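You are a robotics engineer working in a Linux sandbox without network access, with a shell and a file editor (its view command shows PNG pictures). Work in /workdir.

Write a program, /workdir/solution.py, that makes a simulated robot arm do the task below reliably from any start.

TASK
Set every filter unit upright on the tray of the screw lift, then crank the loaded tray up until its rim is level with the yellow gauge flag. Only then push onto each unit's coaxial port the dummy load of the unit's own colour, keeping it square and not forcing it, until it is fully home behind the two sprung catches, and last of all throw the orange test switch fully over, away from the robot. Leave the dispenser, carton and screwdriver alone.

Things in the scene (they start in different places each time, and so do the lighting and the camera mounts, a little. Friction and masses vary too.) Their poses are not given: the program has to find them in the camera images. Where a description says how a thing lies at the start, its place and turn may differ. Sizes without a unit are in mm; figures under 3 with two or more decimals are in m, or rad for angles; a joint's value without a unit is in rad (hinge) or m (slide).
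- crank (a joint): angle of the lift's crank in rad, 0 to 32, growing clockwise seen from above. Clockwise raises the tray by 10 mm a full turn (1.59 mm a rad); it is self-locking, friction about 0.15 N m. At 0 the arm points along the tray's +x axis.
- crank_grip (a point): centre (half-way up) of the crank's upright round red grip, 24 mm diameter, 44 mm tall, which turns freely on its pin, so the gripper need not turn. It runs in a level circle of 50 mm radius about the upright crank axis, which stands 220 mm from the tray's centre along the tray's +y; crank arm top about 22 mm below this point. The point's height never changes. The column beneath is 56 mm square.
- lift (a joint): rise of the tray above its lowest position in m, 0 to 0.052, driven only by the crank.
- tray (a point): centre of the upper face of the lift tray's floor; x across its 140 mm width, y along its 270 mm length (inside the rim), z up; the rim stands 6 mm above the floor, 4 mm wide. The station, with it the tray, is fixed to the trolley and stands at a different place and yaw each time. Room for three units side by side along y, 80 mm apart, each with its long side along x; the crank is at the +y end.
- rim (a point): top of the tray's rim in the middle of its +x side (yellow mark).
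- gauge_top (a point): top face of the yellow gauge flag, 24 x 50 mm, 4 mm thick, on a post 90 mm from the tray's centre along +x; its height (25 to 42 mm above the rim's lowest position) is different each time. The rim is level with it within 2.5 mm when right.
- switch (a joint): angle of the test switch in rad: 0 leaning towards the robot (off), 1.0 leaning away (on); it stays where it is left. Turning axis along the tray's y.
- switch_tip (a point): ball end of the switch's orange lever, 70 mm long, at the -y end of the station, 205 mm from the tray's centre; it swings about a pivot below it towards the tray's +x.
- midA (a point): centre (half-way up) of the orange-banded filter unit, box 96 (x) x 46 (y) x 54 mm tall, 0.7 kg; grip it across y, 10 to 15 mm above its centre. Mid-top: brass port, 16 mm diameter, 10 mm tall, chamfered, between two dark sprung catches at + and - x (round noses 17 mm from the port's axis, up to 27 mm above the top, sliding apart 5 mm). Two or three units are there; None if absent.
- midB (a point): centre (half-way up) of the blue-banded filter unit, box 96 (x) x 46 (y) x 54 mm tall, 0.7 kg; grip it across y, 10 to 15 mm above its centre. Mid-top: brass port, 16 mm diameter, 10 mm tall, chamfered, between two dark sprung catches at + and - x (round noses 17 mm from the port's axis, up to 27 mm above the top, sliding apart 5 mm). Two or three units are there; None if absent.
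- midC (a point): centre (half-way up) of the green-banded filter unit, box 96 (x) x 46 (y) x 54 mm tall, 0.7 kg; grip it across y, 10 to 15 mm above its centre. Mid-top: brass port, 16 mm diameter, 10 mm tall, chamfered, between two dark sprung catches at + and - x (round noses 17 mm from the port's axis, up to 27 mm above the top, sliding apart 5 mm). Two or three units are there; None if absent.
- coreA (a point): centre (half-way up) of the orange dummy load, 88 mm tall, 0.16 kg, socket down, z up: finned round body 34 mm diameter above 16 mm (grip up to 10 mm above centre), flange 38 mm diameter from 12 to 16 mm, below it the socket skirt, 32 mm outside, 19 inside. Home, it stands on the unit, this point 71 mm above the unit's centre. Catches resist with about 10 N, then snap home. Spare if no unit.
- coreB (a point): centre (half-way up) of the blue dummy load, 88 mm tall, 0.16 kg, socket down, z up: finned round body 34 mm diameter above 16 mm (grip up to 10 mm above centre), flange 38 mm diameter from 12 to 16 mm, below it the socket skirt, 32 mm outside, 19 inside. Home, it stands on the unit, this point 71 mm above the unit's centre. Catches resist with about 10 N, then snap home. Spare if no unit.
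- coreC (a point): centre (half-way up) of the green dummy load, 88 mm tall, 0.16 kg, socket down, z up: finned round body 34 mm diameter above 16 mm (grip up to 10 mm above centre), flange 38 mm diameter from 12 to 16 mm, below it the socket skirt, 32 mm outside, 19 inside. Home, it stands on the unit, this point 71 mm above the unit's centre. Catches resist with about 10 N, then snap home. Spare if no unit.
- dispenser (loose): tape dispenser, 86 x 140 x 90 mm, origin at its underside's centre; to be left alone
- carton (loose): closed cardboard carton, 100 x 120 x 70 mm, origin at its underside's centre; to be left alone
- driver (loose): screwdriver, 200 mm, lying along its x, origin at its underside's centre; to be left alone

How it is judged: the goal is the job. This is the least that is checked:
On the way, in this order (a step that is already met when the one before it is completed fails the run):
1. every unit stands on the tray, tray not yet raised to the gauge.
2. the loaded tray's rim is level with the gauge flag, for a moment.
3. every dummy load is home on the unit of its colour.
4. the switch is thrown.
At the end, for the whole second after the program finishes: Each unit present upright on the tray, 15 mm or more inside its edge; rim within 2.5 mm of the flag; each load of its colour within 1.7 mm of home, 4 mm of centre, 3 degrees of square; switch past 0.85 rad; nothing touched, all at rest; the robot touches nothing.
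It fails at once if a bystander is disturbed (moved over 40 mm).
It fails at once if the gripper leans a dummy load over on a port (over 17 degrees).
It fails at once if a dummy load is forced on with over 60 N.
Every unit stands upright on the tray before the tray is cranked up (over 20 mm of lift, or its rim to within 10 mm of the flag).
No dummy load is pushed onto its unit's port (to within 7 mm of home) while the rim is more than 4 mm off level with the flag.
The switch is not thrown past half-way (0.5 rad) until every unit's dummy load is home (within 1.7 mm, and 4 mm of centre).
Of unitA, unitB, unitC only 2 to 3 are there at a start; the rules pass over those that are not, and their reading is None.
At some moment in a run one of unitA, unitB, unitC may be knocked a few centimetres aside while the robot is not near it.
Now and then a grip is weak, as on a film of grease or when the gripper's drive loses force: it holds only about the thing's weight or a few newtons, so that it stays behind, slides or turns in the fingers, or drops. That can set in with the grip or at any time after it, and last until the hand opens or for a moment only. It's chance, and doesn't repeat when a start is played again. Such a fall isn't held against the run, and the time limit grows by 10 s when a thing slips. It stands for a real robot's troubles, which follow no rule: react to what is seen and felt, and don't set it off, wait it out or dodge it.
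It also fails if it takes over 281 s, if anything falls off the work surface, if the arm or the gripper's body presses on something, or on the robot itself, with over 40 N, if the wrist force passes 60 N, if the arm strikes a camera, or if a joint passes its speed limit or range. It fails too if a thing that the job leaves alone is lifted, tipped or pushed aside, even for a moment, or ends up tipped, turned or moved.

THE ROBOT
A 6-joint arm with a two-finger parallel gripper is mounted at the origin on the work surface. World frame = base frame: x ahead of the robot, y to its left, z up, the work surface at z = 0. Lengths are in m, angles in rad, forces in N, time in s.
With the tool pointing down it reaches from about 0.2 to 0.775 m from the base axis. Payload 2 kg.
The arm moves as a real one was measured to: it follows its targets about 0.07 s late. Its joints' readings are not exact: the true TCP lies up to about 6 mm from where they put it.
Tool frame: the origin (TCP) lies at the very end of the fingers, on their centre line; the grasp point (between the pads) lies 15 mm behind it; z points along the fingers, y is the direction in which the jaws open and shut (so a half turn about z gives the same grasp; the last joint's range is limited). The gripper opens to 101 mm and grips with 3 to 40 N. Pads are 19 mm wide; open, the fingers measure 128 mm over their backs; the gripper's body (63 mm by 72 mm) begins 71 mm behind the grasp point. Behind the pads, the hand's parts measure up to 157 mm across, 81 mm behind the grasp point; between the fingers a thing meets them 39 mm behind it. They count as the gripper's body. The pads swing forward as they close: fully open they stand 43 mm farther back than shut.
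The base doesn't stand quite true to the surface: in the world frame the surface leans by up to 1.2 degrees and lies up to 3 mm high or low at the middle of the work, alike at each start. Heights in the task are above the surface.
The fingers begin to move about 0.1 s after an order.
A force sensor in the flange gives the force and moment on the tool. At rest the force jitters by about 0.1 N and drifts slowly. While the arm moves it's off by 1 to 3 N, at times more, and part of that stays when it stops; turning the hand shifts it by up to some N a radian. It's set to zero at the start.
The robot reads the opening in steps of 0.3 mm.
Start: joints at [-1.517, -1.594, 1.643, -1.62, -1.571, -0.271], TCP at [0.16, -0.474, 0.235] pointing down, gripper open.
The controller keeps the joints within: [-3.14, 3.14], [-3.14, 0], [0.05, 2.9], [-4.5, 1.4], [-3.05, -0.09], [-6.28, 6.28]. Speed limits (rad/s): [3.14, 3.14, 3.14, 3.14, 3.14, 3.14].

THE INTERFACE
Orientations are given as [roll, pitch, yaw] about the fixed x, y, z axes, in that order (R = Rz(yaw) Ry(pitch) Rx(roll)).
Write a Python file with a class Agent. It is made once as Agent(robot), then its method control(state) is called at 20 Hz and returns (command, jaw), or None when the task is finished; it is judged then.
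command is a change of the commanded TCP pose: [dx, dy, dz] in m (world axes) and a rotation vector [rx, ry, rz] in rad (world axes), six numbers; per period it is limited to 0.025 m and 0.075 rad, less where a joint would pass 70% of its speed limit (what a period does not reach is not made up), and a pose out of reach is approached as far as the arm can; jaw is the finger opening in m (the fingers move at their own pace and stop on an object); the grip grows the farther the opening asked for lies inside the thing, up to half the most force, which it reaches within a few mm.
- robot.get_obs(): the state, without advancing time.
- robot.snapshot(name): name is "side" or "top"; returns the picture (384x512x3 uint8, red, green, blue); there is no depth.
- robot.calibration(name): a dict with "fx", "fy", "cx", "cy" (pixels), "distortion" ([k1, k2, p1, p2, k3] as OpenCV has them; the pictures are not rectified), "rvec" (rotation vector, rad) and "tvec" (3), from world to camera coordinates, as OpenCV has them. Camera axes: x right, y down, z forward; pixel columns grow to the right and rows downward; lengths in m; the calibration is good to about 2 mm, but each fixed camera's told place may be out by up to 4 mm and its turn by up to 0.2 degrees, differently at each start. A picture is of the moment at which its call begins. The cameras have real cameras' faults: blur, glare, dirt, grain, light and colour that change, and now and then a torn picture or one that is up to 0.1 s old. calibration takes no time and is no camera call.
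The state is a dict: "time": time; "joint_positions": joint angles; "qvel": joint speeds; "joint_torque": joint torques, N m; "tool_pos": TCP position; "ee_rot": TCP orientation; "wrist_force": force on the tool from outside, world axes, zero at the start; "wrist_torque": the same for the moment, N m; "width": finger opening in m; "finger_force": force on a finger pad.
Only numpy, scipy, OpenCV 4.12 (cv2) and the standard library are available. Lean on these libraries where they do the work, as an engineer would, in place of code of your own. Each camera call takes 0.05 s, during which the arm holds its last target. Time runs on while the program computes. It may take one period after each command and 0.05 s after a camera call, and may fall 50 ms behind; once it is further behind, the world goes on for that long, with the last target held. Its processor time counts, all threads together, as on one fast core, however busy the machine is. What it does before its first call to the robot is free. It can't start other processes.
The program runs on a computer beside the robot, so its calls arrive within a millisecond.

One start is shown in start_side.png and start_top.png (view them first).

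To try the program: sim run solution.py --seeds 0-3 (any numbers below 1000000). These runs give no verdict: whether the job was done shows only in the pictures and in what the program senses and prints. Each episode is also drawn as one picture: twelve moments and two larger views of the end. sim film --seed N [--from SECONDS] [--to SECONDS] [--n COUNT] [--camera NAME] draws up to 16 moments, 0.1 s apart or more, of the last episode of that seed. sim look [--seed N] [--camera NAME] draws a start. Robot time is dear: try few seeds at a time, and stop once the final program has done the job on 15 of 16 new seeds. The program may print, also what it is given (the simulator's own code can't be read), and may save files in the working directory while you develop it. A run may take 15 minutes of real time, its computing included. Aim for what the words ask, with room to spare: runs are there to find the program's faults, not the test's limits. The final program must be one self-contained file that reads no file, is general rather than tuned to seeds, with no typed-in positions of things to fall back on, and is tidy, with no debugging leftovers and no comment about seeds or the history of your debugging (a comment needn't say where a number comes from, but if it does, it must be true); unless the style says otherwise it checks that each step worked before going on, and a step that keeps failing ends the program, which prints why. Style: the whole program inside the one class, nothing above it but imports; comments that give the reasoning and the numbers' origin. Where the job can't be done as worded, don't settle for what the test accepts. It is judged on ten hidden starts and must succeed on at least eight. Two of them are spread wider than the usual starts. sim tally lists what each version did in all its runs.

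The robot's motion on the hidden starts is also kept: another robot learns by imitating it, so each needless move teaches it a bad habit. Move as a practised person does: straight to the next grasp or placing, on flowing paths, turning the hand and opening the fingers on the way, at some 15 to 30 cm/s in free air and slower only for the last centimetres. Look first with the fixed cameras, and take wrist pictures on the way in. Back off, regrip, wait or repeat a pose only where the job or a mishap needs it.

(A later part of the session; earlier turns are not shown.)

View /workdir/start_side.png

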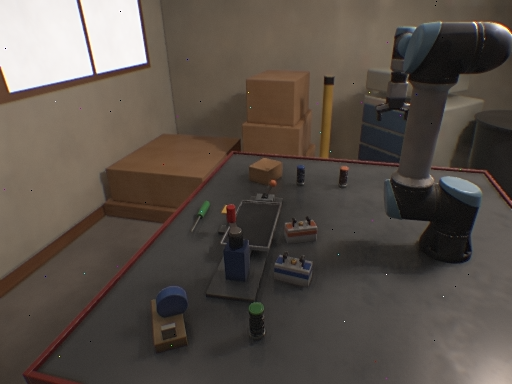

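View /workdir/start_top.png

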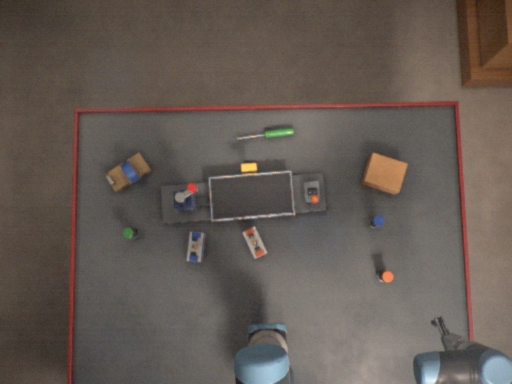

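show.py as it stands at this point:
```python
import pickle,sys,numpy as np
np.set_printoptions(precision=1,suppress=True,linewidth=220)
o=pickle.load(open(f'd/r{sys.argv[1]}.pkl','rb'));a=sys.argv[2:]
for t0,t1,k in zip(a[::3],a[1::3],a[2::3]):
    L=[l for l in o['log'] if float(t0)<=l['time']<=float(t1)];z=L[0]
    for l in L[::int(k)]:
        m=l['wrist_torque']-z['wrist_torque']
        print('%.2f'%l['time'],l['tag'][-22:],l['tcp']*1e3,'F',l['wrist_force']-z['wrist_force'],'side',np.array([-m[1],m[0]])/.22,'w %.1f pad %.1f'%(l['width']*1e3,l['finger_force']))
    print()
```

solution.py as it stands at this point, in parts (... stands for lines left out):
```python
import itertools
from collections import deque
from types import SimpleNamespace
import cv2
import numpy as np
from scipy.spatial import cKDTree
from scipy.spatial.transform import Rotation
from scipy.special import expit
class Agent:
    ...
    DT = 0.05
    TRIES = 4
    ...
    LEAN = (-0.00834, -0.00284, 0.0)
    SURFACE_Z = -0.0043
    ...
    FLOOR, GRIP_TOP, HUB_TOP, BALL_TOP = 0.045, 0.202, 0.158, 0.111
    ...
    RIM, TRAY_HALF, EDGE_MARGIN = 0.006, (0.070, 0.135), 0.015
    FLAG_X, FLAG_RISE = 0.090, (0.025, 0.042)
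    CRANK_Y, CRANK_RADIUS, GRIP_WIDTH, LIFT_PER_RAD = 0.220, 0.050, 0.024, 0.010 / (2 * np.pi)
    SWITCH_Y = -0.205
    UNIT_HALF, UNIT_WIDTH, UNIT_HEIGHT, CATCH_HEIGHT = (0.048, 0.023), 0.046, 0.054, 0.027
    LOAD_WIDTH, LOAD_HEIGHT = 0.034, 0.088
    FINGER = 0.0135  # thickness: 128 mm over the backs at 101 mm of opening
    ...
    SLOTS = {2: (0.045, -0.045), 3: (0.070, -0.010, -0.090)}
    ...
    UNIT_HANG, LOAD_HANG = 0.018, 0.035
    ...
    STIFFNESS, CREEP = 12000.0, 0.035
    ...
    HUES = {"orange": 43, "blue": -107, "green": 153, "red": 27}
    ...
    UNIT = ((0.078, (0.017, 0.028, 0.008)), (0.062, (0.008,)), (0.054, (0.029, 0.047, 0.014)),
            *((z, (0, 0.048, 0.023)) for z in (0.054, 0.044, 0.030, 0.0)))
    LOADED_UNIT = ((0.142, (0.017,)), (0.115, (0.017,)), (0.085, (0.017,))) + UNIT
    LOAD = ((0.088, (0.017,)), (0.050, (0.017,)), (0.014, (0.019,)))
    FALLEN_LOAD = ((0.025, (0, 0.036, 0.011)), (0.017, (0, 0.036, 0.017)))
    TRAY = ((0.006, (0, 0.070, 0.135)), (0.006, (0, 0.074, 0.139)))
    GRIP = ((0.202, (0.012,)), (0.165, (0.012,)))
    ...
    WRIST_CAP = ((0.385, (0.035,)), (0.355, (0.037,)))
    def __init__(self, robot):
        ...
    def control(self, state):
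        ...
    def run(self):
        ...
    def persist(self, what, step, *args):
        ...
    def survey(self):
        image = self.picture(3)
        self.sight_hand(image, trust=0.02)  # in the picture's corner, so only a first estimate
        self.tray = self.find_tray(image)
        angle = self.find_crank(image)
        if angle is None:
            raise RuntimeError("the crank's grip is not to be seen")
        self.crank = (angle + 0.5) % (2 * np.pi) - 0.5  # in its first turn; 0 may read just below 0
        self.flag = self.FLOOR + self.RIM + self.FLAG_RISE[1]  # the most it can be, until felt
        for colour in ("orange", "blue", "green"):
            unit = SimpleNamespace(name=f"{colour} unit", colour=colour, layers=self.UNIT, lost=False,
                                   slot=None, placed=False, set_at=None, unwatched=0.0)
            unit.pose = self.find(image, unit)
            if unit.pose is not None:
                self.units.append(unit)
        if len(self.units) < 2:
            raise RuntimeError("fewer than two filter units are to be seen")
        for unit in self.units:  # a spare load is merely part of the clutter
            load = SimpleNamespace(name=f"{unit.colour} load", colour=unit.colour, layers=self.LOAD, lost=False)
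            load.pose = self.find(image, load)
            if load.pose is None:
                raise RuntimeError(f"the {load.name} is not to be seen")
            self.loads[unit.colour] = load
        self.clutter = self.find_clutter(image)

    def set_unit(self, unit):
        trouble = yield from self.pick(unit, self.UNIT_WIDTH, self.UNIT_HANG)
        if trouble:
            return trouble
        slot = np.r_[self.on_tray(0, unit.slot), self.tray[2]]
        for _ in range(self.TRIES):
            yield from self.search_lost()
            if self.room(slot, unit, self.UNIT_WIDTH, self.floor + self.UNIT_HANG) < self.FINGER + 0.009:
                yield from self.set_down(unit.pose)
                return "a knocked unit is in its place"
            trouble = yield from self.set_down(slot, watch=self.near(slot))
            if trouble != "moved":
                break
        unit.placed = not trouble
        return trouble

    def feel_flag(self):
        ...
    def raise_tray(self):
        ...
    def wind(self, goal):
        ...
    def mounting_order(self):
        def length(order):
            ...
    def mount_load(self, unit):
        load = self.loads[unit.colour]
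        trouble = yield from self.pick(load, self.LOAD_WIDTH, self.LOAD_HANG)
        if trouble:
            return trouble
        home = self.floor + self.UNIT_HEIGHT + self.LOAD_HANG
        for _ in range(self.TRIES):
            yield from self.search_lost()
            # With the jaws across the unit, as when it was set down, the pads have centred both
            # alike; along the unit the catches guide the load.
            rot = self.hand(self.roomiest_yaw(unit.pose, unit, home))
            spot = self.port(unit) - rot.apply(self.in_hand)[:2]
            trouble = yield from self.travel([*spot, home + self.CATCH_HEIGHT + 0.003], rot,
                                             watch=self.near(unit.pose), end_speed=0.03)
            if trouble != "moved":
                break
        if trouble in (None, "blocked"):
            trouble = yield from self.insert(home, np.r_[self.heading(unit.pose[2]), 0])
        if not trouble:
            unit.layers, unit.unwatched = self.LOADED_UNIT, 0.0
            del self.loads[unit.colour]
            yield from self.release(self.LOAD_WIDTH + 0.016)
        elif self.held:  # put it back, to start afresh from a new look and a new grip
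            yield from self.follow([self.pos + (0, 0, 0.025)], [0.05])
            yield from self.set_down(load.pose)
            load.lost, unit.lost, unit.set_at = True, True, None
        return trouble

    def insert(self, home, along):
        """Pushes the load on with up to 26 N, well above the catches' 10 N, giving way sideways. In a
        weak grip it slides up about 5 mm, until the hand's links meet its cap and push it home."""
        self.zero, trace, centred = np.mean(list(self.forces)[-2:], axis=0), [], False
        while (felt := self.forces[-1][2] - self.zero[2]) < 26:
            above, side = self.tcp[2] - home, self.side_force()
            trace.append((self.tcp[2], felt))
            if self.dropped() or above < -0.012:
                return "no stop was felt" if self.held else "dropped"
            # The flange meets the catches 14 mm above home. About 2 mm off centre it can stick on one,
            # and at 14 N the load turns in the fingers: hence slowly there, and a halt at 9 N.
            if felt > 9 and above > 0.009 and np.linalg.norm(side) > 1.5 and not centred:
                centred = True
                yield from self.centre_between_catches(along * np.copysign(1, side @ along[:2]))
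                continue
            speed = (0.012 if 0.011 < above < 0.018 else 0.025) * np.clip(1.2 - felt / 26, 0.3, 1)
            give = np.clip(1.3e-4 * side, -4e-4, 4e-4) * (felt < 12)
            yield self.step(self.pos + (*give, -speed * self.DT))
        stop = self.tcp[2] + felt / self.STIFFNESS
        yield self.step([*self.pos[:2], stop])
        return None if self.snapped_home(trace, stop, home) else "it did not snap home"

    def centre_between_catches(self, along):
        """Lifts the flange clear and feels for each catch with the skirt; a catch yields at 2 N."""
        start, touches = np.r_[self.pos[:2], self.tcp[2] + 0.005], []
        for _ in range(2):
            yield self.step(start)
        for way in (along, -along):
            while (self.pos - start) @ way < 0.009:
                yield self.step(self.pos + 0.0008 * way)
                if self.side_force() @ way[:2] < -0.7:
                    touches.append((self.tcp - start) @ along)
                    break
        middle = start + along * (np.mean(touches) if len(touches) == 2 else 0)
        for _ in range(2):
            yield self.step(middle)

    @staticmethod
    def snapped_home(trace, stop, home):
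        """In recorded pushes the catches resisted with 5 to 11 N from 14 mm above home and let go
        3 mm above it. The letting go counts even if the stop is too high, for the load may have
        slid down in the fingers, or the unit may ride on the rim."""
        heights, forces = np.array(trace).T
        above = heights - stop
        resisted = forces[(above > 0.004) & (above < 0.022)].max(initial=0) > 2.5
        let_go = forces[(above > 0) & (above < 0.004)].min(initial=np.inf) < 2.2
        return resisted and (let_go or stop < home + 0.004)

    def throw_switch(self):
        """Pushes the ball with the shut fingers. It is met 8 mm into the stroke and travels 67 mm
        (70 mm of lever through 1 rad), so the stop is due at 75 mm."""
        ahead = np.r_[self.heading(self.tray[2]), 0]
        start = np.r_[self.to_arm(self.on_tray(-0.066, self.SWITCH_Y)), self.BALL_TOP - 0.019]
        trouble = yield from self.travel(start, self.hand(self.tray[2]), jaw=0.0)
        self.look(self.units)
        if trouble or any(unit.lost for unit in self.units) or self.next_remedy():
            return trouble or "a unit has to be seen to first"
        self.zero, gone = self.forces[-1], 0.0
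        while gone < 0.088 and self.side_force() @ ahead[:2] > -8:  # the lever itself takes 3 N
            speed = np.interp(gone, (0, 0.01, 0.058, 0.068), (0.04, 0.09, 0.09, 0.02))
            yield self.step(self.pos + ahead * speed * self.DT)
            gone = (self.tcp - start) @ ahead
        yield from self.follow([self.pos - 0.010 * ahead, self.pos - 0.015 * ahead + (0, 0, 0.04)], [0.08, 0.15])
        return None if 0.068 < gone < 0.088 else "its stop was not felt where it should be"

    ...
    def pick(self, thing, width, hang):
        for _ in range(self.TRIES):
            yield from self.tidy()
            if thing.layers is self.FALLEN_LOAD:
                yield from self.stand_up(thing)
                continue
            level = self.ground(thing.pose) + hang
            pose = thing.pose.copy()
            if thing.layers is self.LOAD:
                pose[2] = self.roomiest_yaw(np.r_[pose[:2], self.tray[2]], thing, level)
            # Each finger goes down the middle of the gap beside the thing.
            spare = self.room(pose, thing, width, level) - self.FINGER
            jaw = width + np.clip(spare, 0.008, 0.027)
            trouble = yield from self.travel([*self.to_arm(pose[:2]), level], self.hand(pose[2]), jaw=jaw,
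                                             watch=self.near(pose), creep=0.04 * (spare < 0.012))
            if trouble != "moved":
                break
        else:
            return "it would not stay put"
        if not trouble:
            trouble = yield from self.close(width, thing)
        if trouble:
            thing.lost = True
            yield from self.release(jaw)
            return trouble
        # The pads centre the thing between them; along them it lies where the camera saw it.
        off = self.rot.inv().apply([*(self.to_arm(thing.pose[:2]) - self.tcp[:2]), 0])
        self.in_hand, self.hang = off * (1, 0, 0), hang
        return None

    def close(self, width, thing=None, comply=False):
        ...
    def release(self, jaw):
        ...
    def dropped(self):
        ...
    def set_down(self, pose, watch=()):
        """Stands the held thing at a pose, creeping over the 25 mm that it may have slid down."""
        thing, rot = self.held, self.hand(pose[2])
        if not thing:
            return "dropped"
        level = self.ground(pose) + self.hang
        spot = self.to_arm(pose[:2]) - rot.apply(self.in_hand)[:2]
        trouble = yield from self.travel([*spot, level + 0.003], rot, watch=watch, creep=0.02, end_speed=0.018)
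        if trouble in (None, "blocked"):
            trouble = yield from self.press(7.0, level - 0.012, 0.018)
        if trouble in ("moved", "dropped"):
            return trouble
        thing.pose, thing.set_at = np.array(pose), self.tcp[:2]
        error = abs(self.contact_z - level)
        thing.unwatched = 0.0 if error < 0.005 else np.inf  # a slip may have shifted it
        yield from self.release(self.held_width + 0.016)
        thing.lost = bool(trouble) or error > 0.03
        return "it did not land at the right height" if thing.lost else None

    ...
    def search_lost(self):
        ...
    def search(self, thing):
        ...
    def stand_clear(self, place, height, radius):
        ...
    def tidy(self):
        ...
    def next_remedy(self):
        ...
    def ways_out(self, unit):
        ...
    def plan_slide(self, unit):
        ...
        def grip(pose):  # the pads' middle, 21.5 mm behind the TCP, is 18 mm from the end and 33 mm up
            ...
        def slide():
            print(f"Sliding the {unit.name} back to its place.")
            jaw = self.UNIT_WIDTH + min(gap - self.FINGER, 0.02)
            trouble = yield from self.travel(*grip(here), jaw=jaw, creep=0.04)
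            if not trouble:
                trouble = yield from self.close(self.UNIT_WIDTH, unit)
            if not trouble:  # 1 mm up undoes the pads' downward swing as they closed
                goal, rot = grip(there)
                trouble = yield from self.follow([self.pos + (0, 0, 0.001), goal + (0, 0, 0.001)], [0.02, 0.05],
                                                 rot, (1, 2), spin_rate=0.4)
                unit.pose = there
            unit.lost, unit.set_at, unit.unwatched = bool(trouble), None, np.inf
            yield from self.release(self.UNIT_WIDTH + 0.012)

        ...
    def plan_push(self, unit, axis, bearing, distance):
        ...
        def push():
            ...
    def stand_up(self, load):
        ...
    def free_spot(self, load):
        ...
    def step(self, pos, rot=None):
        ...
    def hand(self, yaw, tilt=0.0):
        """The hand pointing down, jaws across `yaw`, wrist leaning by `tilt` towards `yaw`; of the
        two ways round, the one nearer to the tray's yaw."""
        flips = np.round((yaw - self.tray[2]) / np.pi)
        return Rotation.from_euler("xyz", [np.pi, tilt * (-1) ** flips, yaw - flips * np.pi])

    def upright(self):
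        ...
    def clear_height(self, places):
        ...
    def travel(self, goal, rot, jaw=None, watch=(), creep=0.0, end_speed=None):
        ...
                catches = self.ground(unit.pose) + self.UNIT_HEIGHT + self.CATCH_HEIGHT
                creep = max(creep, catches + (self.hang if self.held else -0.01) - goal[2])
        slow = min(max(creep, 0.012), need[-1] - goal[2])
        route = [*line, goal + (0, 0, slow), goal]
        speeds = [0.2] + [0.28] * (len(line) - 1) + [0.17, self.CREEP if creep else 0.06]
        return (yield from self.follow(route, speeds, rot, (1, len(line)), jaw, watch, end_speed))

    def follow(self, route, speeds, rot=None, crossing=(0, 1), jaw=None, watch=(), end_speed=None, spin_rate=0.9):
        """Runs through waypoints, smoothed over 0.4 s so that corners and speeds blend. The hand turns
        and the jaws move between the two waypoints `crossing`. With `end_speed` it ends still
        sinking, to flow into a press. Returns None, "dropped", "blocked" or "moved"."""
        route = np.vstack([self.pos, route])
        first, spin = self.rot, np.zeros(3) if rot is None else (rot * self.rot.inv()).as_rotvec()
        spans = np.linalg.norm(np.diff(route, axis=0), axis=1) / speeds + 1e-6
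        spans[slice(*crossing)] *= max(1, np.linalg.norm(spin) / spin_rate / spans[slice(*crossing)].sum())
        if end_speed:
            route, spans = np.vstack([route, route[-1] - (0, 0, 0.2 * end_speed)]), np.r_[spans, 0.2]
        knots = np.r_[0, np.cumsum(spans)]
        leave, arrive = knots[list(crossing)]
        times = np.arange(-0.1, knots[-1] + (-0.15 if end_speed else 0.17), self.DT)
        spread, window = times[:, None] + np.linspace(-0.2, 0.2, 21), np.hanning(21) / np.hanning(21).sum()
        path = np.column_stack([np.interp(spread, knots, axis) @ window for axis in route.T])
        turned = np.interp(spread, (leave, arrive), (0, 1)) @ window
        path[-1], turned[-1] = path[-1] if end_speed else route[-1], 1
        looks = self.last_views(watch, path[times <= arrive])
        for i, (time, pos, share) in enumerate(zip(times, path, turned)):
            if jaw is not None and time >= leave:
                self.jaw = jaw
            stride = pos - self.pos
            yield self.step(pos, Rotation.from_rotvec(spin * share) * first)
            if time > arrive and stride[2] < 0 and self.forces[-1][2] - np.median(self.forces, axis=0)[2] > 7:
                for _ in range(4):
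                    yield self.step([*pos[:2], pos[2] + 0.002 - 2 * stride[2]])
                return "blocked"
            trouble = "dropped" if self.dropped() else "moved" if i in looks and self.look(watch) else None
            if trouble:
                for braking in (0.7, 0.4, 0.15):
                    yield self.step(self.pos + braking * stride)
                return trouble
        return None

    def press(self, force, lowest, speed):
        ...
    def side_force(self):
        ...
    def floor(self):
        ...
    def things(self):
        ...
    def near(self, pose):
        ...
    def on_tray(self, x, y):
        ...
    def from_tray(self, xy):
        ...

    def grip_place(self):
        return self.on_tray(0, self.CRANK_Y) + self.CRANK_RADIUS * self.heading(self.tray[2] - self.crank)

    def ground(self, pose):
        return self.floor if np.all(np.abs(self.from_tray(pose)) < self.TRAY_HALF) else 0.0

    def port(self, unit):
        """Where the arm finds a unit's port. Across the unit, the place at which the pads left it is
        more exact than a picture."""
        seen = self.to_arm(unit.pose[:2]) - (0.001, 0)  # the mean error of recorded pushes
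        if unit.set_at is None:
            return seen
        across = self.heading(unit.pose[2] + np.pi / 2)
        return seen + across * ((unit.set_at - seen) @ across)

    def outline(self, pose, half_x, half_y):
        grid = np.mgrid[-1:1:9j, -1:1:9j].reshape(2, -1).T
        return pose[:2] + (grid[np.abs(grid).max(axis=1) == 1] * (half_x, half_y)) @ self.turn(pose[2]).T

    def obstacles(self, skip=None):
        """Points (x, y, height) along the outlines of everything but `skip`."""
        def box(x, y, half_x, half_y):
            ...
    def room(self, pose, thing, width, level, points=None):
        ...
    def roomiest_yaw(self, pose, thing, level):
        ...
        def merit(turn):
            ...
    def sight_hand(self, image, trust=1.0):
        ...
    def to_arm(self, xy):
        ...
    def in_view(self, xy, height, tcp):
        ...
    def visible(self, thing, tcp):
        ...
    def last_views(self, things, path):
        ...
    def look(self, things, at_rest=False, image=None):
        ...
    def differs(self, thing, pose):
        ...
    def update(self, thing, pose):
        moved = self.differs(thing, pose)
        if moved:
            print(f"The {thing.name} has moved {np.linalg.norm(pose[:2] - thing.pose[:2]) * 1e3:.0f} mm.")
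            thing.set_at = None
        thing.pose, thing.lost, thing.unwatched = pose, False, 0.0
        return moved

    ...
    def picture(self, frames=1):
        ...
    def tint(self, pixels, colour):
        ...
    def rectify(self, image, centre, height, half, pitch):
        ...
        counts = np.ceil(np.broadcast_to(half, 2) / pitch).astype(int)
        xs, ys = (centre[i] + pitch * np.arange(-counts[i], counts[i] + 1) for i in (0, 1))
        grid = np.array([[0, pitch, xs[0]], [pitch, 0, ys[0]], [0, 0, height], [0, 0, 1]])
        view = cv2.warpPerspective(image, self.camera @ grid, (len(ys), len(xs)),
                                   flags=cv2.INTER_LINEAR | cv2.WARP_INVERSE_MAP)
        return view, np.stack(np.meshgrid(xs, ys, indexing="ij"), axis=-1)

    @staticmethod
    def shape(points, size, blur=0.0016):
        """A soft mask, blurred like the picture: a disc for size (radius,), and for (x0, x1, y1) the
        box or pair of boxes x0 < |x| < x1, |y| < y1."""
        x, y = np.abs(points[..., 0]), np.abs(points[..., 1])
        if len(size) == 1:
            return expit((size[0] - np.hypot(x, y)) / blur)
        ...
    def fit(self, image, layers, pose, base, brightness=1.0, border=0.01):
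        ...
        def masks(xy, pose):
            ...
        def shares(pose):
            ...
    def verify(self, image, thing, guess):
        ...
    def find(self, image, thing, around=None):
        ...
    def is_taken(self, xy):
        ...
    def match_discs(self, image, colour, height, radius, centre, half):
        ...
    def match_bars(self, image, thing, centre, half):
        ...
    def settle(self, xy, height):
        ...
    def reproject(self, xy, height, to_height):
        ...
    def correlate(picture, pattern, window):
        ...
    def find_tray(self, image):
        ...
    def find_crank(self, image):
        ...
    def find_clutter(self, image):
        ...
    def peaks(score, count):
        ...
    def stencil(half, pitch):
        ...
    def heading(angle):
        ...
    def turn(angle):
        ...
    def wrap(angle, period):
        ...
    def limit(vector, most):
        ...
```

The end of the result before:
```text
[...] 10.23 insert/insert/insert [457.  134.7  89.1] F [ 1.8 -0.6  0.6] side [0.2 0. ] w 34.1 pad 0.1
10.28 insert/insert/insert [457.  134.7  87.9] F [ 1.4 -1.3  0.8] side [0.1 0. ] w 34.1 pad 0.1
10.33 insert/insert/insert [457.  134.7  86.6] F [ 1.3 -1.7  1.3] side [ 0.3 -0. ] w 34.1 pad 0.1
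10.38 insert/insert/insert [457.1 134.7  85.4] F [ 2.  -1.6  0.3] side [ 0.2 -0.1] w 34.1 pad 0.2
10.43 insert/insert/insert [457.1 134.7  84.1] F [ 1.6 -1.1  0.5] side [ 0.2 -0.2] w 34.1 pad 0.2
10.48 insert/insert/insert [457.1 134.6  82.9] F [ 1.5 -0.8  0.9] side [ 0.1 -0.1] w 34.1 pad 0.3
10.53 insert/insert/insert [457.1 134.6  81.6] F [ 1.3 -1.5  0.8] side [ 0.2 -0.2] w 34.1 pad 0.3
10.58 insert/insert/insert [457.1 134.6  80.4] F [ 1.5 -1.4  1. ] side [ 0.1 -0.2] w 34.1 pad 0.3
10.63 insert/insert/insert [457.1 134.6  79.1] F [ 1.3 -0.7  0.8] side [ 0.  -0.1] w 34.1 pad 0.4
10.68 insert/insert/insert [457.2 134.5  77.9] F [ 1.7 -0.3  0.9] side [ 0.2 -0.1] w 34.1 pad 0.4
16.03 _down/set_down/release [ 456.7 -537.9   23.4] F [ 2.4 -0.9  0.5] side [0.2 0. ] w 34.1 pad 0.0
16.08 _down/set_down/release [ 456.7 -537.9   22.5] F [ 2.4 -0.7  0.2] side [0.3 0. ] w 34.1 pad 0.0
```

```bash
cd /workdir && sim film --seed 22 --from 8.6 --to 12.2 --n 4 --camera side; python3 show.py 622969 10.6 12.2 2
```

```text
picture: /workdir/pics/part_7_22.png
10.63 insert/insert/insert [457.1 134.6  79.1] F [0. 0. 0.] side [-0.  0.] w 34.1 pad 0.4
10.73 follow [457.2 134.5  76.6] F [ 0.6 -0.4  0.7] side [0.1 0. ] w 34.1 pad 0.4
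10.83 follow [457.2 134.5  75.3] F [ 0.7 -0.6  1. ] side [ 0.7 -0.4] w 34.1 pad 0.7
10.93 follow [457.  134.5  76.4] F [ 0.5 -1.1 -1. ] side [ 0.1 -0.1] w 34.1 pad 0.3
11.03 follow [457.  134.5  79.7] F [-0.1 -0.1 -1.3] side [0.1 0. ] w 34.1 pad 0.2
11.13 follow [457.1 134.5  84.5] F [ 0.5  0.  -1.2] side [0.1 0.1] w 34.1 pad 0.1
11.23 follow [457.1 134.5  89.6] F [ 0.  -0.6 -1.3] side [ 0.1 -0. ] w 34.1 pad 0.0
11.33 follow [457.2 134.5  94.4] F [-0.1 -0.2 -0.8] side [-0.   0.1] w 34.1 pad 0.0
11.43 follow [457.2 134.5  98.2] F [ 0.1  0.1 -1.1] side [-0.   0.1] w 34.1 pad 0.0
11.53 set_down/travel/follow [457.2 134.5  99.9] F [ 0.3 -0.4 -1.3] side [0. 0.] w 34.1 pad 0.0
11.63 set_down/travel/follow [457.1 134.5 100.6] F [ 0.2 -0.9 -1.5] side [0. 0.] w 34.1 pad 0.0
11.73 set_down/travel/follow [456.8 134.5 105.4] F [-0.1 -0.6 -3. ] side [-0.2  0. ] w 34.1 pad 0.0
11.83 set_down/travel/follow [456.9 133.8 118.3] F [ 1.1 -0.4 -0.9] side [-0.   0.4] w 34.1 pad 0.0
11.93 set_down/travel/follow [457.3 127.4 133.1] F [-0.5  1.7  0.2] side [-0.1  1.2] w 34.1 pad 0.0
12.03 set_down/travel/follow [457.4 109.2 140.7] F [0.2 1.  1.1] side [0.1 0.8] w 34.1 pad 0.0
12.13 set_down/travel/follow [457.3  82.9 142.4] F [ 0.6  0.2 -0.3] side [0.1 0.2] w 34.1 pad 0.0
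```

View /workdir/pics/part_7_22.png

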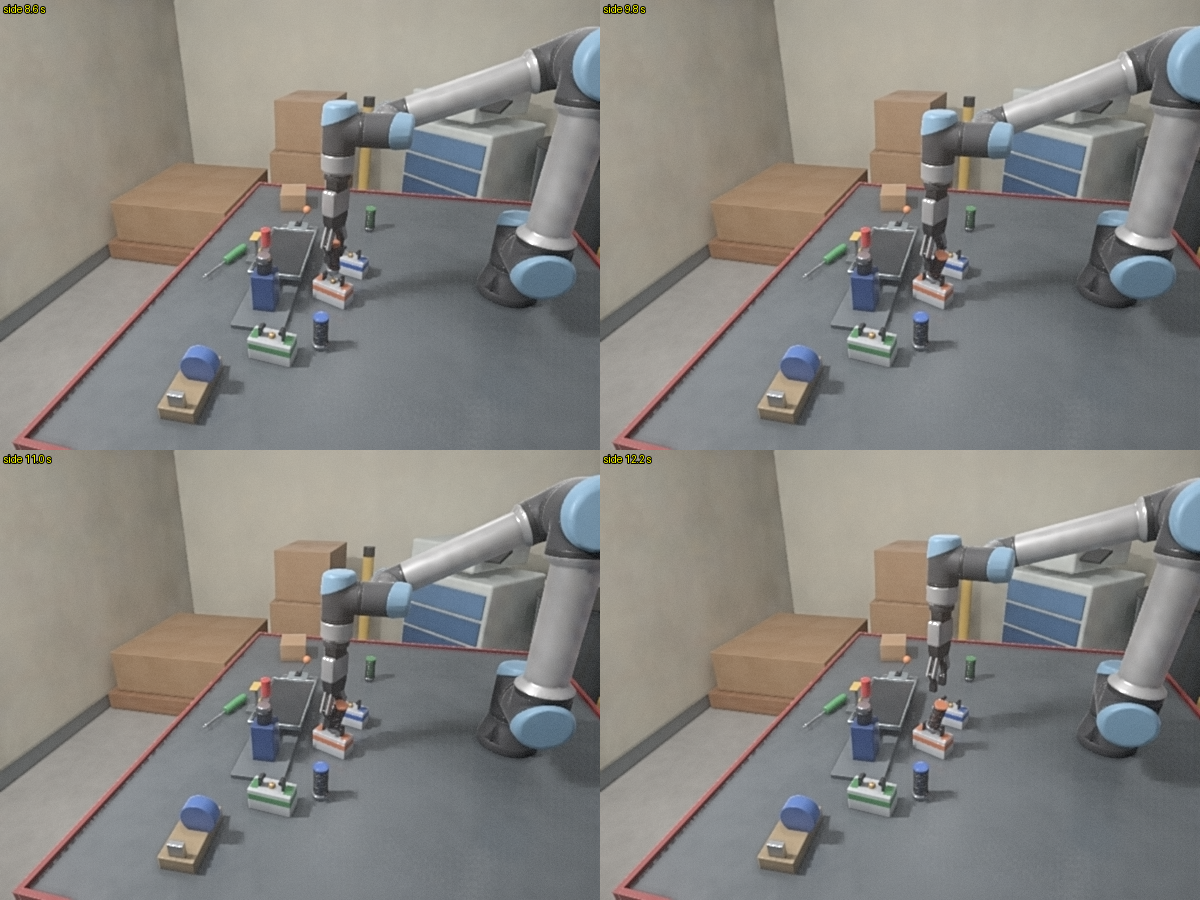

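```bash
cd /workdir && cp solution.py v15.py && cat > e5.py <<'E'
exec(open('ed.py').read())
R('''            # With the jaws across the unit, as when it was set down, the pads have centred both
            # alike; along the unit the catches guide the load.
            rot = self.hand(self.roomiest_yaw(unit.pose, unit, home))
''','''            # The jaws are in line with the catches. A catch that meets the flange first then tips the
            # load against a pad; with the jaws across, only friction would keep it square.
            rot = self.hand(self.roomiest_yaw(unit.pose + (0, 0, np.pi / 2), unit, home))
''')
R('''            pose = thing.pose.copy()
            if thing.layers is self.LOAD:
                pose[2] = self.roomiest_yaw(np.r_[pose[:2], self.tray[2]], thing, level)
''','''            pose = thing.pose.copy()
            if thing.layers is self.LOAD:
                pose[2] = self.roomiest_yaw(np.r_[pose[:2], self.tray[2] + np.pi / 2], thing, level)
''')
R('''        self.in_hand, self.hang = off * (1, 0, 0), hang
''','''        self.in_hand, self.hang, self.picked_at = off * (1, 0, 0), hang, pose
''')
R("yield from self.set_down(load.pose)","yield from self.set_down(self.picked_at)")
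R("yield from self.set_down(unit.pose)","yield from self.set_down(self.picked_at)")
R('''        """The hand pointing down, jaws across `yaw`, wrist leaning by `tilt` towards `yaw`; of the
        two ways round, the one nearer to the tray's yaw."""
        flips = np.round((yaw - self.tray[2]) / np.pi)
        return Rotation.from_euler("xyz", [np.pi, tilt * (-1) ** flips, yaw - flips * np.pi])
''','''        """The hand pointing down, jaws across `yaw`, wrist leaning by `tilt` towards `yaw`. Of the two
        ways round it is the nearer, with a pull towards the tray's yaw that keeps the wrist unwound."""
        ways = Rotation.from_euler("xyz", [[np.pi, tilt, yaw], [np.pi, -tilt, yaw + np.pi]])
        neutral = Rotation.from_euler("xyz", [np.pi, 0, self.tray[2]])
        return ways[int(np.argmin((ways * self.rot.inv()).magnitude() + 0.5 * (ways * neutral.inv()).magnitude()))]
''')
R("spin_rate=0.9","spin_rate=1.2")
R('''        """Pushes the load on with up to 26 N, well above the catches' 10 N, giving way sideways. In a
        weak grip it slides up about 5 mm, until the hand's links meet its cap and push it home."""
        self.zero, trace, centred = np.mean(list(self.forces)[-2:], axis=0), [], False
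        while (felt := self.forces[-1][2] - self.zero[2]) < 26:
            above, side = self.tcp[2] - home, self.side_force()
            trace.append((self.tcp[2], felt))
''','''        """Pushes the load on, giving way sideways, with little more than the catches' 10 N until it is
        nearly home. In a weak grip it slides up about 5 mm, until the hand's links meet its cap."""
        self.zero, trace, centred = np.mean(list(self.forces)[-2:], axis=0), [], False
        while True:
            above, felt, side = self.tcp[2] - home, self.forces[-1][2] - self.zero[2], self.side_force()
            if felt > (15 if above > 0.006 else 24):
                break
            trace.append((self.tcp[2], felt))
''')
R('''            # The flange meets the catches 14 mm above home. About 2 mm off centre it can stick on one,
            # and at 14 N the load turns in the fingers: hence slowly there, and a halt at 9 N.
            if felt > 9 and above > 0.009 and np.linalg.norm(side) > 1.5 and not centred:
''','''            # The flange meets the catches 14 mm above home, so the hand slows there. Centred, it passed
            # with under 11 N in recorded pushes; about 2 mm off centre it can stick on one catch.
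            if felt > 11 and above > 0.009 and not centred:
''')
R("np.clip(1.2 - felt / 26, 0.3, 1)","np.clip(1.2 - felt / 24, 0.3, 1)")
W()
E
python3 e5.py
cat > probe.py <<'E'

Dev = Agent
class Agent(Dev):
    def run(s):
        s.survey(); s.crank = -s.FLOOR / s.LIFT_PER_RAD; s.tidy = lambda: iter(())
        for unit, s.dx in zip(s.units, ((0.003, 0), (-0.003, 0), (0, .003)) if len(s.units) == 3 else ((0, -.003), (.002, 0))):
            print('offset', s.dx)
            r = yield from s.mount_load(unit); print(r)
            if r: return
    def port(s, unit): return Dev.port(s, unit) + s.turn(unit.pose[2]) @ s.dx
    def insert(s, home, along):
        if s.dx == (.002, 0): s.jaw = s.width + .0001
        return (yield from Dev.insert(s, home, along))
E
cat solution.py tail.py probe.py > pb.py; sim run pb.py --seeds 21-22;  python3 show.py 622969 0 40 2 | grep 'insert/insert\|centre' | head -120; python3 show.py 869759 0 40 2 | grep 'insert/insert\|centre' | head -120
```

```text
seed 21: ran (15.16 s, 0.91 s of it while the program computed)
  peaks (forces smoothed over 0.04 s; joint_speed as a share of its limit): {'wrist_N': 14.45, 'joint_speed': 0.35}
  printed:
    offset (0, -0.003)
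    9.5 mount e 8.5 peak 6.0 dip 3.2 gave [ 0.5 -0.2] False
    it did not snap home
    Finished.
    key 869759 flag 93.0 [[-173.0, -252.0, -13.0], [-191.0, 135.0, 15.0]]
seed 22: ran (30.86 s, 1.01 s of it while the program computed)
  peaks (forces smoothed over 0.04 s; joint_speed as a share of its limit): {'wrist_N': 28.52, 'joint_speed': 0.31}
  printed:
    offset (0.003, 0)
    8.8 centred by [-1.9  0.8]
    10.0 mount e 1.9 peak 13.0 dip 1.9 gave [-3.2  0. ] True
    None
    offset (-0.003, 0)
    16.5 mount e 2.3 peak 8.2 dip 1.1 gave [2.9 0. ] True
    None
    offset (0, 0.003)
    24.4 mount e 9.4 peak 1.1 dip 1.0 gave [-0.1 -0.1] False
    it did not snap home
    Finished.
    key 622969 flag 93.0 [[-163.0, 155.0, -26.0], [-199.0, 10.0, -21.0], [-57.0, 381.0, -7.0]]
seed 21 drawn, picture: /workdir/pics/film_92_21.png
seed 22 drawn, picture: /workdir/pics/film_92_22.png
2 run
6.96 insert/insert/insert [459.5 141.  118.5] F [-0.3  2.3 -1.2] side [-0.2  0.1] w 33.2 pad 20.4
7.06 insert/insert/insert [459.6 140.9 115.7] F [-0.5  1.8 -1.5] side [-0.1  0.1] w 33.2 pad 20.4
7.16 insert/insert/insert [459.6 140.9 113.2] F [-1.1  1.1 -0.6] side [-0.2  0.1] w 33.2 pad 20.4
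7.26 insert/insert/insert [459.7 140.9 110.7] F [-1.1  1.4 -0.8] side [-0.6  0.3] w 33.2 pad 20.4
7.36 insert/insert/insert [459.5 141.  108.2] F [-2.7  2.2 -0.1] side [-2.7  1.4] w 33.2 pad 20.3
7.46 insert/insert/insert [459.  141.2 105.8] F [-1.2  1.8 -1.6] side [-1.1  0.7] w 33.2 pad 20.3
7.56 insert/insert/insert [458.8 141.3 104.4] F [-1.3  1.4 -1.2] side [-0.2  0.2] w 33.2 pad 20.3
7.66 insert/insert/insert [458.9 141.3 103.3] F [-1.7  1.8  3.1] side [-1.  0.] w 33.2 pad 21.0
7.76 centre_between_catches [459.2 141.2 102.6] F [-3.2  2.6 11.4] side [-2.4 -0.3] w 33.2 pad 22.2
7.86 centre_between_catches [458.4 141.2 105.7] F [-1.3  1.9  0.1] side [-0.4  0.3] w 33.2 pad 20.5
7.96 centre_between_catches [458.  141.5 107.6] F [-0.9  2.  -1.1] side [-0.   0.2] w 33.2 pad 20.5
8.06 centre_between_catches [456.5 142.1 107.5] F [-0.8  1.6 -1.2] side [-0.1  0.2] w 33.2 pad 20.5
8.16 centre_between_catches [455.  142.8 107.5] F [-0.8  1.5 -1.2] side [-0.2  0.2] w 33.2 pad 20.5
8.26 centre_between_catches [453.9 143.3 107.6] F [ 1.2  0.8 -2.1] side [ 2.8 -1.1] w 33.2 pad 20.7
8.36 centre_between_catches [454.8 142.9 107.6] F [-0.3  1.4 -1.4] side [0.  0.1] w 33.2 pad 20.5
8.46 centre_between_catches [456.1 142.3 107.5] F [-1.3  1.8 -1.9] side [-0.2  0.2] w 33.2 pad 20.5
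8.56 centre_between_catches [457.6 141.6 107.5] F [-1.6  1.2 -2. ] side [-0.1  0.1] w 33.2 pad 20.5
8.66 centre_between_catches [459.1 141.  107.5] F [-1.8  2.  -1.6] side [-1.5  0.7] w 33.2 pad 20.3
8.76 insert/insert/insert [457.6 141.6 107.4] F [-2.1  1.8 -1.4] side [-0.7  0.4] w 33.2 pad 20.3
8.86 insert/insert/insert [456.7 142.1 106.6] F [-1.4  1.2 -0.4] side [-0.2  0.1] w 33.2 pad 20.3
8.96 insert/insert/insert [456.5 142.1 104.5] F [-0.3  1.8 -1.1] side [-0.1  0.2] w 33.2 pad 20.3
9.06 insert/insert/insert [456.6 142.1 103.4] F [-0.4  1.4  0.5] side [ 0.3 -0.2] w 33.2 pad 20.4
9.16 insert/insert/insert [456.9 142.  102.4] F [0.4 1.5 3.2] side [ 1.5 -0.8] w 33.2 pad 20.6
9.26 insert/insert/insert [457.3 141.9 101.5] F [-0.3  1.4  6.5] side [-0.  -0.6] w 33.2 pad 21.1
9.36 insert/insert/insert [457.4 141.8 100.4] F [-0.2  1.9  4.4] side [-0.1  0.4] w 33.2 pad 21.0
9.46 insert/insert/insert [457.3 141.8  99.1] F [0.2 1.5 3.3] side [-0.3  0.3] w 33.2 pad 20.8
9.56 insert/insert/insert [457.1 141.8  96.7] F [-0.4  2.1  2.1] side [-0.4  0.4] w 33.2 pad 20.6
9.66 insert/insert/insert [457.1 141.8  94.3] F [-1.   2.   3.5] side [-1.1  0. ] w 33.2 pad 20.7
9.76 insert/insert/insert [456.8 141.6  91.6] F [-2.2 -0.3  0.3] side [-2.1 -2.6] w 33.2 pad 20.2
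9.86 insert/insert/insert [456.9 141.1  89.3] F [-1.8  0.1 12.7] side [-1.5 -3. ] w 33.2 pad 20.2
14.86 insert/insert/insert [422.   -9.9 121.9] F [-1.1  0.6 -0.7] side [-0.1 -0. ] w 33.5 pad 18.9
14.96 insert/insert/insert [422.   -9.8 118.1] F [-1.   0.6 -0.9] side [-0.1 -0. ] w 33.5 pad 18.9
15.06 insert/insert/insert [422.   -9.8 115.5] F [-1.   1.4 -1. ] side [-0.1  0.1] w 33.5 pad 18.9
15.16 insert/insert/insert [422.1  -9.8 113.1] F [0.2 1.4 0.6] side [ 0.5 -0.2] w 33.5 pad 19.0
15.26 insert/insert/insert [422.6  -9.9 110.9] F [1.7 0.6 2.5] side [ 3. -1.] w 33.5 pad 19.0
15.36 insert/insert/insert [423.1 -10.1 108.4] F [1.7 0.9 1.1] side [ 3.5 -1.1] w 33.5 pad 18.7
15.46 insert/insert/insert [423.7 -10.2 105.8] F [0.9 0.2 0.1] side [ 3.1 -0.9] w 33.5 pad 18.6
15.56 insert/insert/insert [424.2 -10.4 103.8] F [ 0.1  0.8 -0.2] side [ 2.1 -0.7] w 33.5 pad 18.6
15.66 insert/insert/insert [424.6 -10.5 102.5] F [-1.3  1.   2. ] side [ 0.2 -0. ] w 33.5 pad 19.5
15.76 insert/insert/insert [425.  -10.6 101.5] F [-0.9  0.6  6.9] side [-0.  -0.1] w 33.5 pad 19.8
15.86 insert/insert/insert [425.1 -10.6 100.5] F [-1.1  1.1  5.8] side [-0.2 -0.1] w 33.5 pad 19.7
15.96 insert/insert/insert [425.  -10.6  99.3] F [-0.9  0.5  3.9] side [ 0.3 -0.3] w 33.5 pad 19.4
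16.06 insert/insert/insert [425.  -10.6  97. ] F [-0.2  1.4  2. ] side [ 0.7 -0.2] w 33.5 pad 19.1
16.16 insert/insert/insert [425.1 -10.6  94.4] F [-0.2  0.7  1.8] side [ 1.1 -0.3] w 33.5 pad 19.1
16.26 insert/insert/insert [425.4 -10.6  91.9] F [ 0.6  1.5 -0.1] side [1.5 1.4] w 33.5 pad 18.6
16.36 insert/insert/insert [425.4 -10.3  89.3] F [-3.1  3.5  9.6] side [-4.6  4.2] w 33.5 pad 18.7
23.01 insert/insert/insert [552.5 370.2 121.7] F [-0.2  0.4 -1.5] side [-0.1  0. ] w 33.2 pad 20.3
23.11 insert/insert/insert [552.7 370.1 117.9] F [-0.4  1.  -1.5] side [-0.1  0. ] w 33.2 pad 20.3
23.21 insert/insert/insert [552.7 370.1 115.4] F [-1.   0.6 -1.3] side [-0.1 -0. ] w 33.2 pad 20.3
23.31 insert/insert/insert [552.7 370.1 112.9] F [-0.7  0.9 -0.5] side [-0.  -0.1] w 33.2 pad 20.3
23.41 insert/insert/insert [552.7 370.1 110.5] F [-1.   0.8 -1.1] side [-0.1 -0.1] w 33.2 pad 20.3
23.51 insert/insert/insert [552.7 370.1 108. ] F [-1.4  0.7 -0.7] side [-0.1 -0.1] w 33.2 pad 20.3
23.61 insert/insert/insert [552.7 370.  105.5] F [-1.7  1.2 -1.1] side [-0.1 -0. ] w 33.2 pad 20.3
23.71 insert/insert/insert [552.7 370.  104.1] F [-0.8  0.4 -0.8] side [ 0.  -0.1] w 33.2 pad 20.3
23.81 insert/insert/insert [552.7 370.  102.9] F [-0.3  0.6 -0.9] side [ 0.  -0.1] w 33.2 pad 20.3
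23.91 insert/insert/insert [552.8 370.  101.8] F [-0.3  0.6  0.4] side [ 0.3 -0. ] w 33.2 pad 20.4
24.01 insert/insert/insert [553.  370.  100.9] F [-1.1  0.2  5.2] side [-0.1 -0.2] w 33.2 pad 20.7
24.11 insert/insert/insert [553.2 370.  100.1] F [-1.1  0.6  5.3] side [-0.2  0.2] w 33.2 pad 20.9
24.21 insert/insert/insert [553.  370.1  98.8] F [-1.5  0.9  3. ] side [-0.5  0.7] w 33.2 pad 20.6
24.31 insert/insert/insert [553.1 370.4  97. ] F [-3.6  2.  15.3] side [-5.1  1.2] w 33.2 pad 21.6
8.21 insert/insert/insert [ 398.2 -202.9  118.9] F [ 0.8 -0.3 -1.7] side [-0.   0.2] w 33.2 pad 19.5
8.31 insert/insert/insert [ 398.3 -203.   116.1] F [ 0.9 -0.7 -1.5] side [-0.1  0.2] w 33.2 pad 19.5
8.41 insert/insert/insert [ 398.3 -203.   113.6] F [ 0.7 -1.4 -1.3] side [0.  0.3] w 33.2 pad 19.5
8.51 insert/insert/insert [ 398.3 -202.9  111.2] F [ 1.1 -1.3 -0.6] side [-0.1  0.3] w 33.2 pad 19.5
8.61 insert/insert/insert [ 398.3 -202.9  108.7] F [ 1.  -1.5 -1.4] side [-0.1  0.3] w 33.2 pad 19.5
8.71 insert/insert/insert [ 398.3 -202.9  106.2] F [ 1.2 -1.3 -1.7] side [-0.1  0.2] w 33.2 pad 19.5
8.81 insert/insert/insert [ 398.3 -202.9  104.2] F [ 0.7 -1.4 -1.2] side [-0.   0.3] w 33.2 pad 19.5
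8.91 insert/insert/insert [ 398.3 -202.9  103. ] F [ 1.  -1.   0.2] side [0.2 0.2] w 33.2 pad 19.6
9.01 insert/insert/insert [ 398.6 -203.1  102. ] F [ 2.1 -0.5  2.1] side [ 2.  -0.3] w 33.2 pad 19.7
9.11 insert/insert/insert [ 399.  -203.2  101. ] F [ 1.  -0.3  5.2] side [0.4 0.2] w 33.2 pad 20.0
9.21 insert/insert/insert [ 399.1 -203.3   99.8] F [ 1.2 -0.2  3.1] side [-0.  -0.3] w 33.2 pad 19.9
9.31 insert/insert/insert [ 399.  -203.3   98. ] F [ 1.2 -1.2  1.6] side [-0.1 -0.3] w 33.2 pad 19.7
9.41 insert/insert/insert [ 399.3 -203.7   96.1] F [-0.7 -0.1 15.4] side [-2.8  1.5] w 33.2 pad 20.6
```

```bash
cd /workdir && cat > t8.py <<'E'
import pickle,numpy as np,glob,sys
for f in sorted(glob.glob('d/r*.pkl')):
    L=pickle.load(open(f,'rb'))['log'];i=0
    ok=lambda t:t.endswith('mount_load/press') or 'insert' in t
    while i<len(L):
        if ok(L[i]['tag']):
            j=i
            while ok(L[j]['tag']): j+=1
            S=L[i:j];Z=L[i-1:i+1]
            F=np.array([l['wrist_force'][2] for l in S])-np.mean([l['wrist_force'][2] for l in Z])
            M=np.array([l['wrist_torque'] for l in S])-np.mean([l['wrist_torque'] for l in Z],0);side=np.hypot(M[:,0],M[:,1])/.3
            z=np.array([l['tcp'][2] for l in S]);c=np.array(['centre' in l['tag'] for l in S])
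            ends=[len(S)-1]+([np.argmax(c)] if c.any() else [])
            for k in ends:
                a=z[:k]-(z[k]+F[k]/12000);m=~c[:k];w=m&(a>.005)&(a<.011)
                print(f[3:9],'%.0f'%S[0]['time'],'stall' if k<len(S)-1 else 'end  ','travel %.0f'%((z[0]-z[k])*1e3),'med %.1f'%np.median(F[:k][w]),'net %.1f'%np.median((F-side)[:k][w]),'dip %.1f'%F[:k][m&(a>0)&(a<.004)].min(initial=99))
            i=j
        i+=1
E
python3 t8.py 2>/dev/null
```

```text
117437 45 end   travel 39 med 3.0 net 2.1 dip 1.5
117437 52 end   travel 34 med 4.1 net 3.2 dip -1.4
117437 60 end   travel 36 med 2.3 net 2.0 dip 0.7
163826 54 end   travel 33 med 2.8 net 2.7 dip -0.9
163826 62 end   travel 34 med 2.8 net 0.8 dip -0.3
163826 70 end   travel 34 med 5.6 net 4.2 dip -0.3
171528 60 end   travel 34 med 4.6 net 2.7 dip -0.7
171528 72 end   travel 34 med 3.8 net 3.7 dip -0.5
171528 78 end   travel 35 med 4.3 net 3.5 dip 0.8
307123 29 end   travel 34 med 3.1 net 0.1 dip 0.1
307123 35 end   travel 35 med 2.6 net 2.4 dip 0.2
525806 42 end   travel 24 med 22.2 net 17.6 dip 16.3
525806 53 end   travel 4 med nan net nan dip 0.2
525806 99 end   travel 6 med nan net nan dip -0.7
560402 28 end   travel 32 med 3.2 net 2.7 dip -0.6
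560402 35 end   travel 34 med 2.9 net 1.7 dip -0.5
562185 28 end   travel 31 med 4.9 net 4.4 dip -0.1
562185 35 end   travel 35 med 5.7 net 4.7 dip 1.4
562185 35 stall travel 21 med 0.5 net 0.4 dip 0.1
571571 37 end   travel 34 med 4.5 net 3.7 dip -0.2
571571 48 end   travel 33 med 4.4 net 3.4 dip -0.5
571571 56 end   travel 34 med 2.8 net 0.1 dip 0.0
622969 7 end   travel 32 med 5.6 net 5.4 dip 1.9
622969 7 stall travel 18 med 0.9 net 0.5 dip -0.0
622969 15 end   travel 33 med 5.2 net 4.9 dip 1.1
622969 23 end   travel 25 med 0.9 net 0.8 dip 1.0
729210 43 end   travel 35 med 4.4 net 4.2 dip 0.3
729210 50 end   travel 29 med 3.9 net 3.5 dip -0.9
729210 56 end   travel 35 med 5.5 net 5.2 dip -0.6
753022 46 end   travel 34 med 4.7 net 4.5 dip -0.3
753022 54 end   travel 34 med 3.8 net 3.7 dip 0.2
753022 61 end   travel 33 med 5.0 net 4.9 dip 0.1
844910 36 end   travel 33 med 2.4 net 2.0 dip -0.4
844910 44 end   travel 35 med 2.2 net 2.1 dip -0.7
844910 51 end   travel 7 med 0.6 net 0.6 dip 0.9
844910 65 end   travel 34 med 3.9 net 3.3 dip 0.3
857367 37 end   travel 34 med 4.6 net 3.6 dip -0.6
857367 45 end   travel 35 med 4.4 net 2.1 dip 0.3
869759 8 end   travel 25 med 0.2 net 0.2 dip 3.2
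876562 53 end   travel 33 med 4.1 net 3.4 dip 0.4
876562 61 end   travel 33 med 4.0 net 3.5 dip 0.5
```

```bash
cd /workdir && cat > e6.py <<'E'
exec(open('ed.py').read())
a=s.index('    def insert(self');b=s.index('    def centre_between_catches')
s=s[:a]+'''    def insert(self, home, along):
        """Pushes the load on. In trials it stuck only when about 3 mm off centre: along the unit on one
        catch, 14 mm above home, and across the unit on the port's rim, 9 mm above home."""
        self.zero, trace = np.mean(list(self.forces)[-2:], axis=0), []
        hops, centred = [0.0025, -0.005], False
        while True:
            trouble = yield from self.push_on(home, trace, 17 if centred else 12)
            if trouble or self.snapped_home(trace, home):
                return trouble
            if self.contact_z > home + 0.0115 and not centred:
                centred = True
                yield from self.centre_between_catches(along)
            elif self.contact_z < home + 0.0115 and hops:
                aside = self.pos + (0, 0, 0.0015) + hops.pop(0) * np.cross((0, 0, 1), along)
                yield from self.follow([self.pos + (0, 0, 0.0015), aside], [0.02, 0.02])
            else:
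                return "it did not snap home"

    def push_on(self, home, trace, force):
        """Sinks, giving way sideways, slowest where the flange meets the catches, until stopped by
        `force`, or by 24 N near home. In a weak grip the load slides up about 5 mm, until the hand's
        links meet its cap and push it home."""
        while (above := self.tcp[2] - home) > -0.012:
            felt = self.forces[-1][2] - self.zero[2]
            if felt > (force if above > 0.006 else 24):
                self.contact_z = self.tcp[2] + felt / self.STIFFNESS
                yield self.step([*self.pos[:2], self.contact_z])
                return None
            trace.append((self.tcp[2], felt))
            speed = (0.012 if 0.011 < above < 0.018 else 0.025) * np.clip(1.2 - felt / 24, 0.3, 1)
            give = np.clip(1.3e-4 * self.side_force(), -4e-4, 4e-4) * (felt < 12)
            yield self.step(self.pos + (*give, -speed * self.DT))
            if self.dropped():
                return "dropped"
        return "no stop was felt"

'''+s[b:]
a=s.index('    @staticmethod\n    def snapped_home');b=s.index('    def throw_switch')
s=s[:a]+'''    def snapped_home(self, trace, home):
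        """In recorded pushes the catches dragged with 2 N or more from 11 to 5 mm above home and let go
        3 mm above it; before a load stuck there was under 1 N. The letting go counts even if the stop
        is too high, for the load may have slid down in the fingers, or the unit may ride on the rim."""
        heights, forces = np.array(trace).reshape(-1, 2).T
        above = heights - self.contact_z
        drag = forces[(above > 0.005) & (above < 0.011)]
        let_go = forces[(above > 0) & (above < 0.004)].min(initial=np.inf) < 2.2
        return len(drag) > 0 and np.median(drag) > 1.4 and (let_go or self.contact_z < home + 0.004)

'''+s[b:]
R('''        start, touches = np.r_[self.pos[:2], self.tcp[2] + 0.005], []
        for _ in range(2):
            yield self.step(start)
        for way in (along, -along):
''','''        start, touches = np.r_[self.pos[:2], self.tcp[2] + 0.005], []
        for _ in range(3):
            yield self.step(start)
        along = along * np.copysign(1, self.side_force() @ along[:2])  # first away from one it may touch
        for way in (along, -along):
''')
a=s.index('    def port(self');b=s.index('    def outline')
s=s[:a]+'''    def port(self, unit):
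        return self.to_arm(unit.pose[:2]) - (0.001, 0)  # less the mean error of recorded pushes

'''+s[b:]
R("slot=None, placed=False, set_at=None, unwatched=0.0","slot=None, placed=False, unwatched=0.0")
R("load.lost, unit.lost, unit.set_at = True, True, None","load.lost = unit.lost = True")
R("thing.pose, thing.set_at = np.array(pose), self.tcp[:2]","thing.pose = np.array(pose)")
R("unit.lost, unit.set_at, unit.unwatched = bool(trouble), None, np.inf","unit.lost, unit.unwatched = bool(trouble), np.inf")
R("            thing.set_at = None\n","")
assert 'set_at' not in s
W()
t=open('tail.py').read()
a=t.index('    def snapped_home');b=t.index('    def insert')
t=t[:a]+'''    def snapped_home(s, trace, home):
        h, f = np.array(trace).T; a = h - s.contact_z; ok = Base.snapped_home(s, trace, home)
        print('%.1f mount e %.1f peak %.1f dip %.1f gave' % (s.t, (s.contact_z - home) * 1e3, f[(a > .004) & (a < .022)].max(initial=0), f[(a > 0) & (a < .004)].min(initial=99)), np.round((s.pos - s.p0)[:2] * 1e3, 1), ok); return ok
'''+t[b:]
open('tail.py','w').write(t)
E
python3 e6.py; cat solution.py tail.py probe.py > pb.py; sim run pb.py --seeds 21-22
```

```text
seed 21: ran (21.71 s, 0.91 s of it while the program computed)
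  peaks (forces smoothed over 0.04 s; joint_speed as a share of its limit): {'wrist_N': 24.4, 'joint_speed': 0.35}
  printed:
    offset (0, -0.003)
    9.4 mount e 9.0 peak 3.6 dip 3.2 gave [ 0.5 -0.2] False
    10.6 mount e 1.6 peak 11.9 dip 1.5 gave [1.6 2.6] True
    None
    offset (0.002, 0)
    17.6 mount e 13.7 peak 1.0 dip 0.7 gave [-0.8 -0.3] False
    18.5 centred by [-1.7 -0.3]
    20.1 mount e -3.8 peak 11.9 dip 12.7 gave [-2.3 -1.2] True
    None
    Finished.
    key 869759 flag 93.0 [[-173.0, -253.0, -13.0], [-191.0, 135.0, 15.0]]
seed 22: ran (27.12 s, 1.02 s of it while the program computed)
  peaks (forces smoothed over 0.04 s; joint_speed as a share of its limit): {'wrist_N': 28.97, 'joint_speed': 0.31}
  printed:
    offset (0.003, 0)
    8.8 mount e -4.5 peak 10.3 dip 0.7 gave [-2.3  0.7] True
    None
    offset (-0.003, 0)
    15.4 mount e 2.6 peak 8.4 dip 1.8 gave [ 2.8 -0. ] True
    None
    offset (0, 0.003)
    23.3 mount e 9.3 peak 1.4 dip 1.3 gave [ 0.  -0.1] False
    24.0 mount e 9.9 peak 1.4 dip 0.8 gave [0.2 1.9] False
    25.5 mount e 1.0 peak 14.7 dip 2.5 gave [-0.1 -3.3] True
    None
    Finished.
    key 622969 flag 93.0 [[-163.0, 155.0, -26.0], [-199.0, 10.0, -21.0], [-56.0, 380.0, -9.0]]
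seed 21 drawn, picture: /workdir/pics/film_94_21.png
seed 22 drawn, picture: /workdir/pics/film_94_22.png
2 run
```

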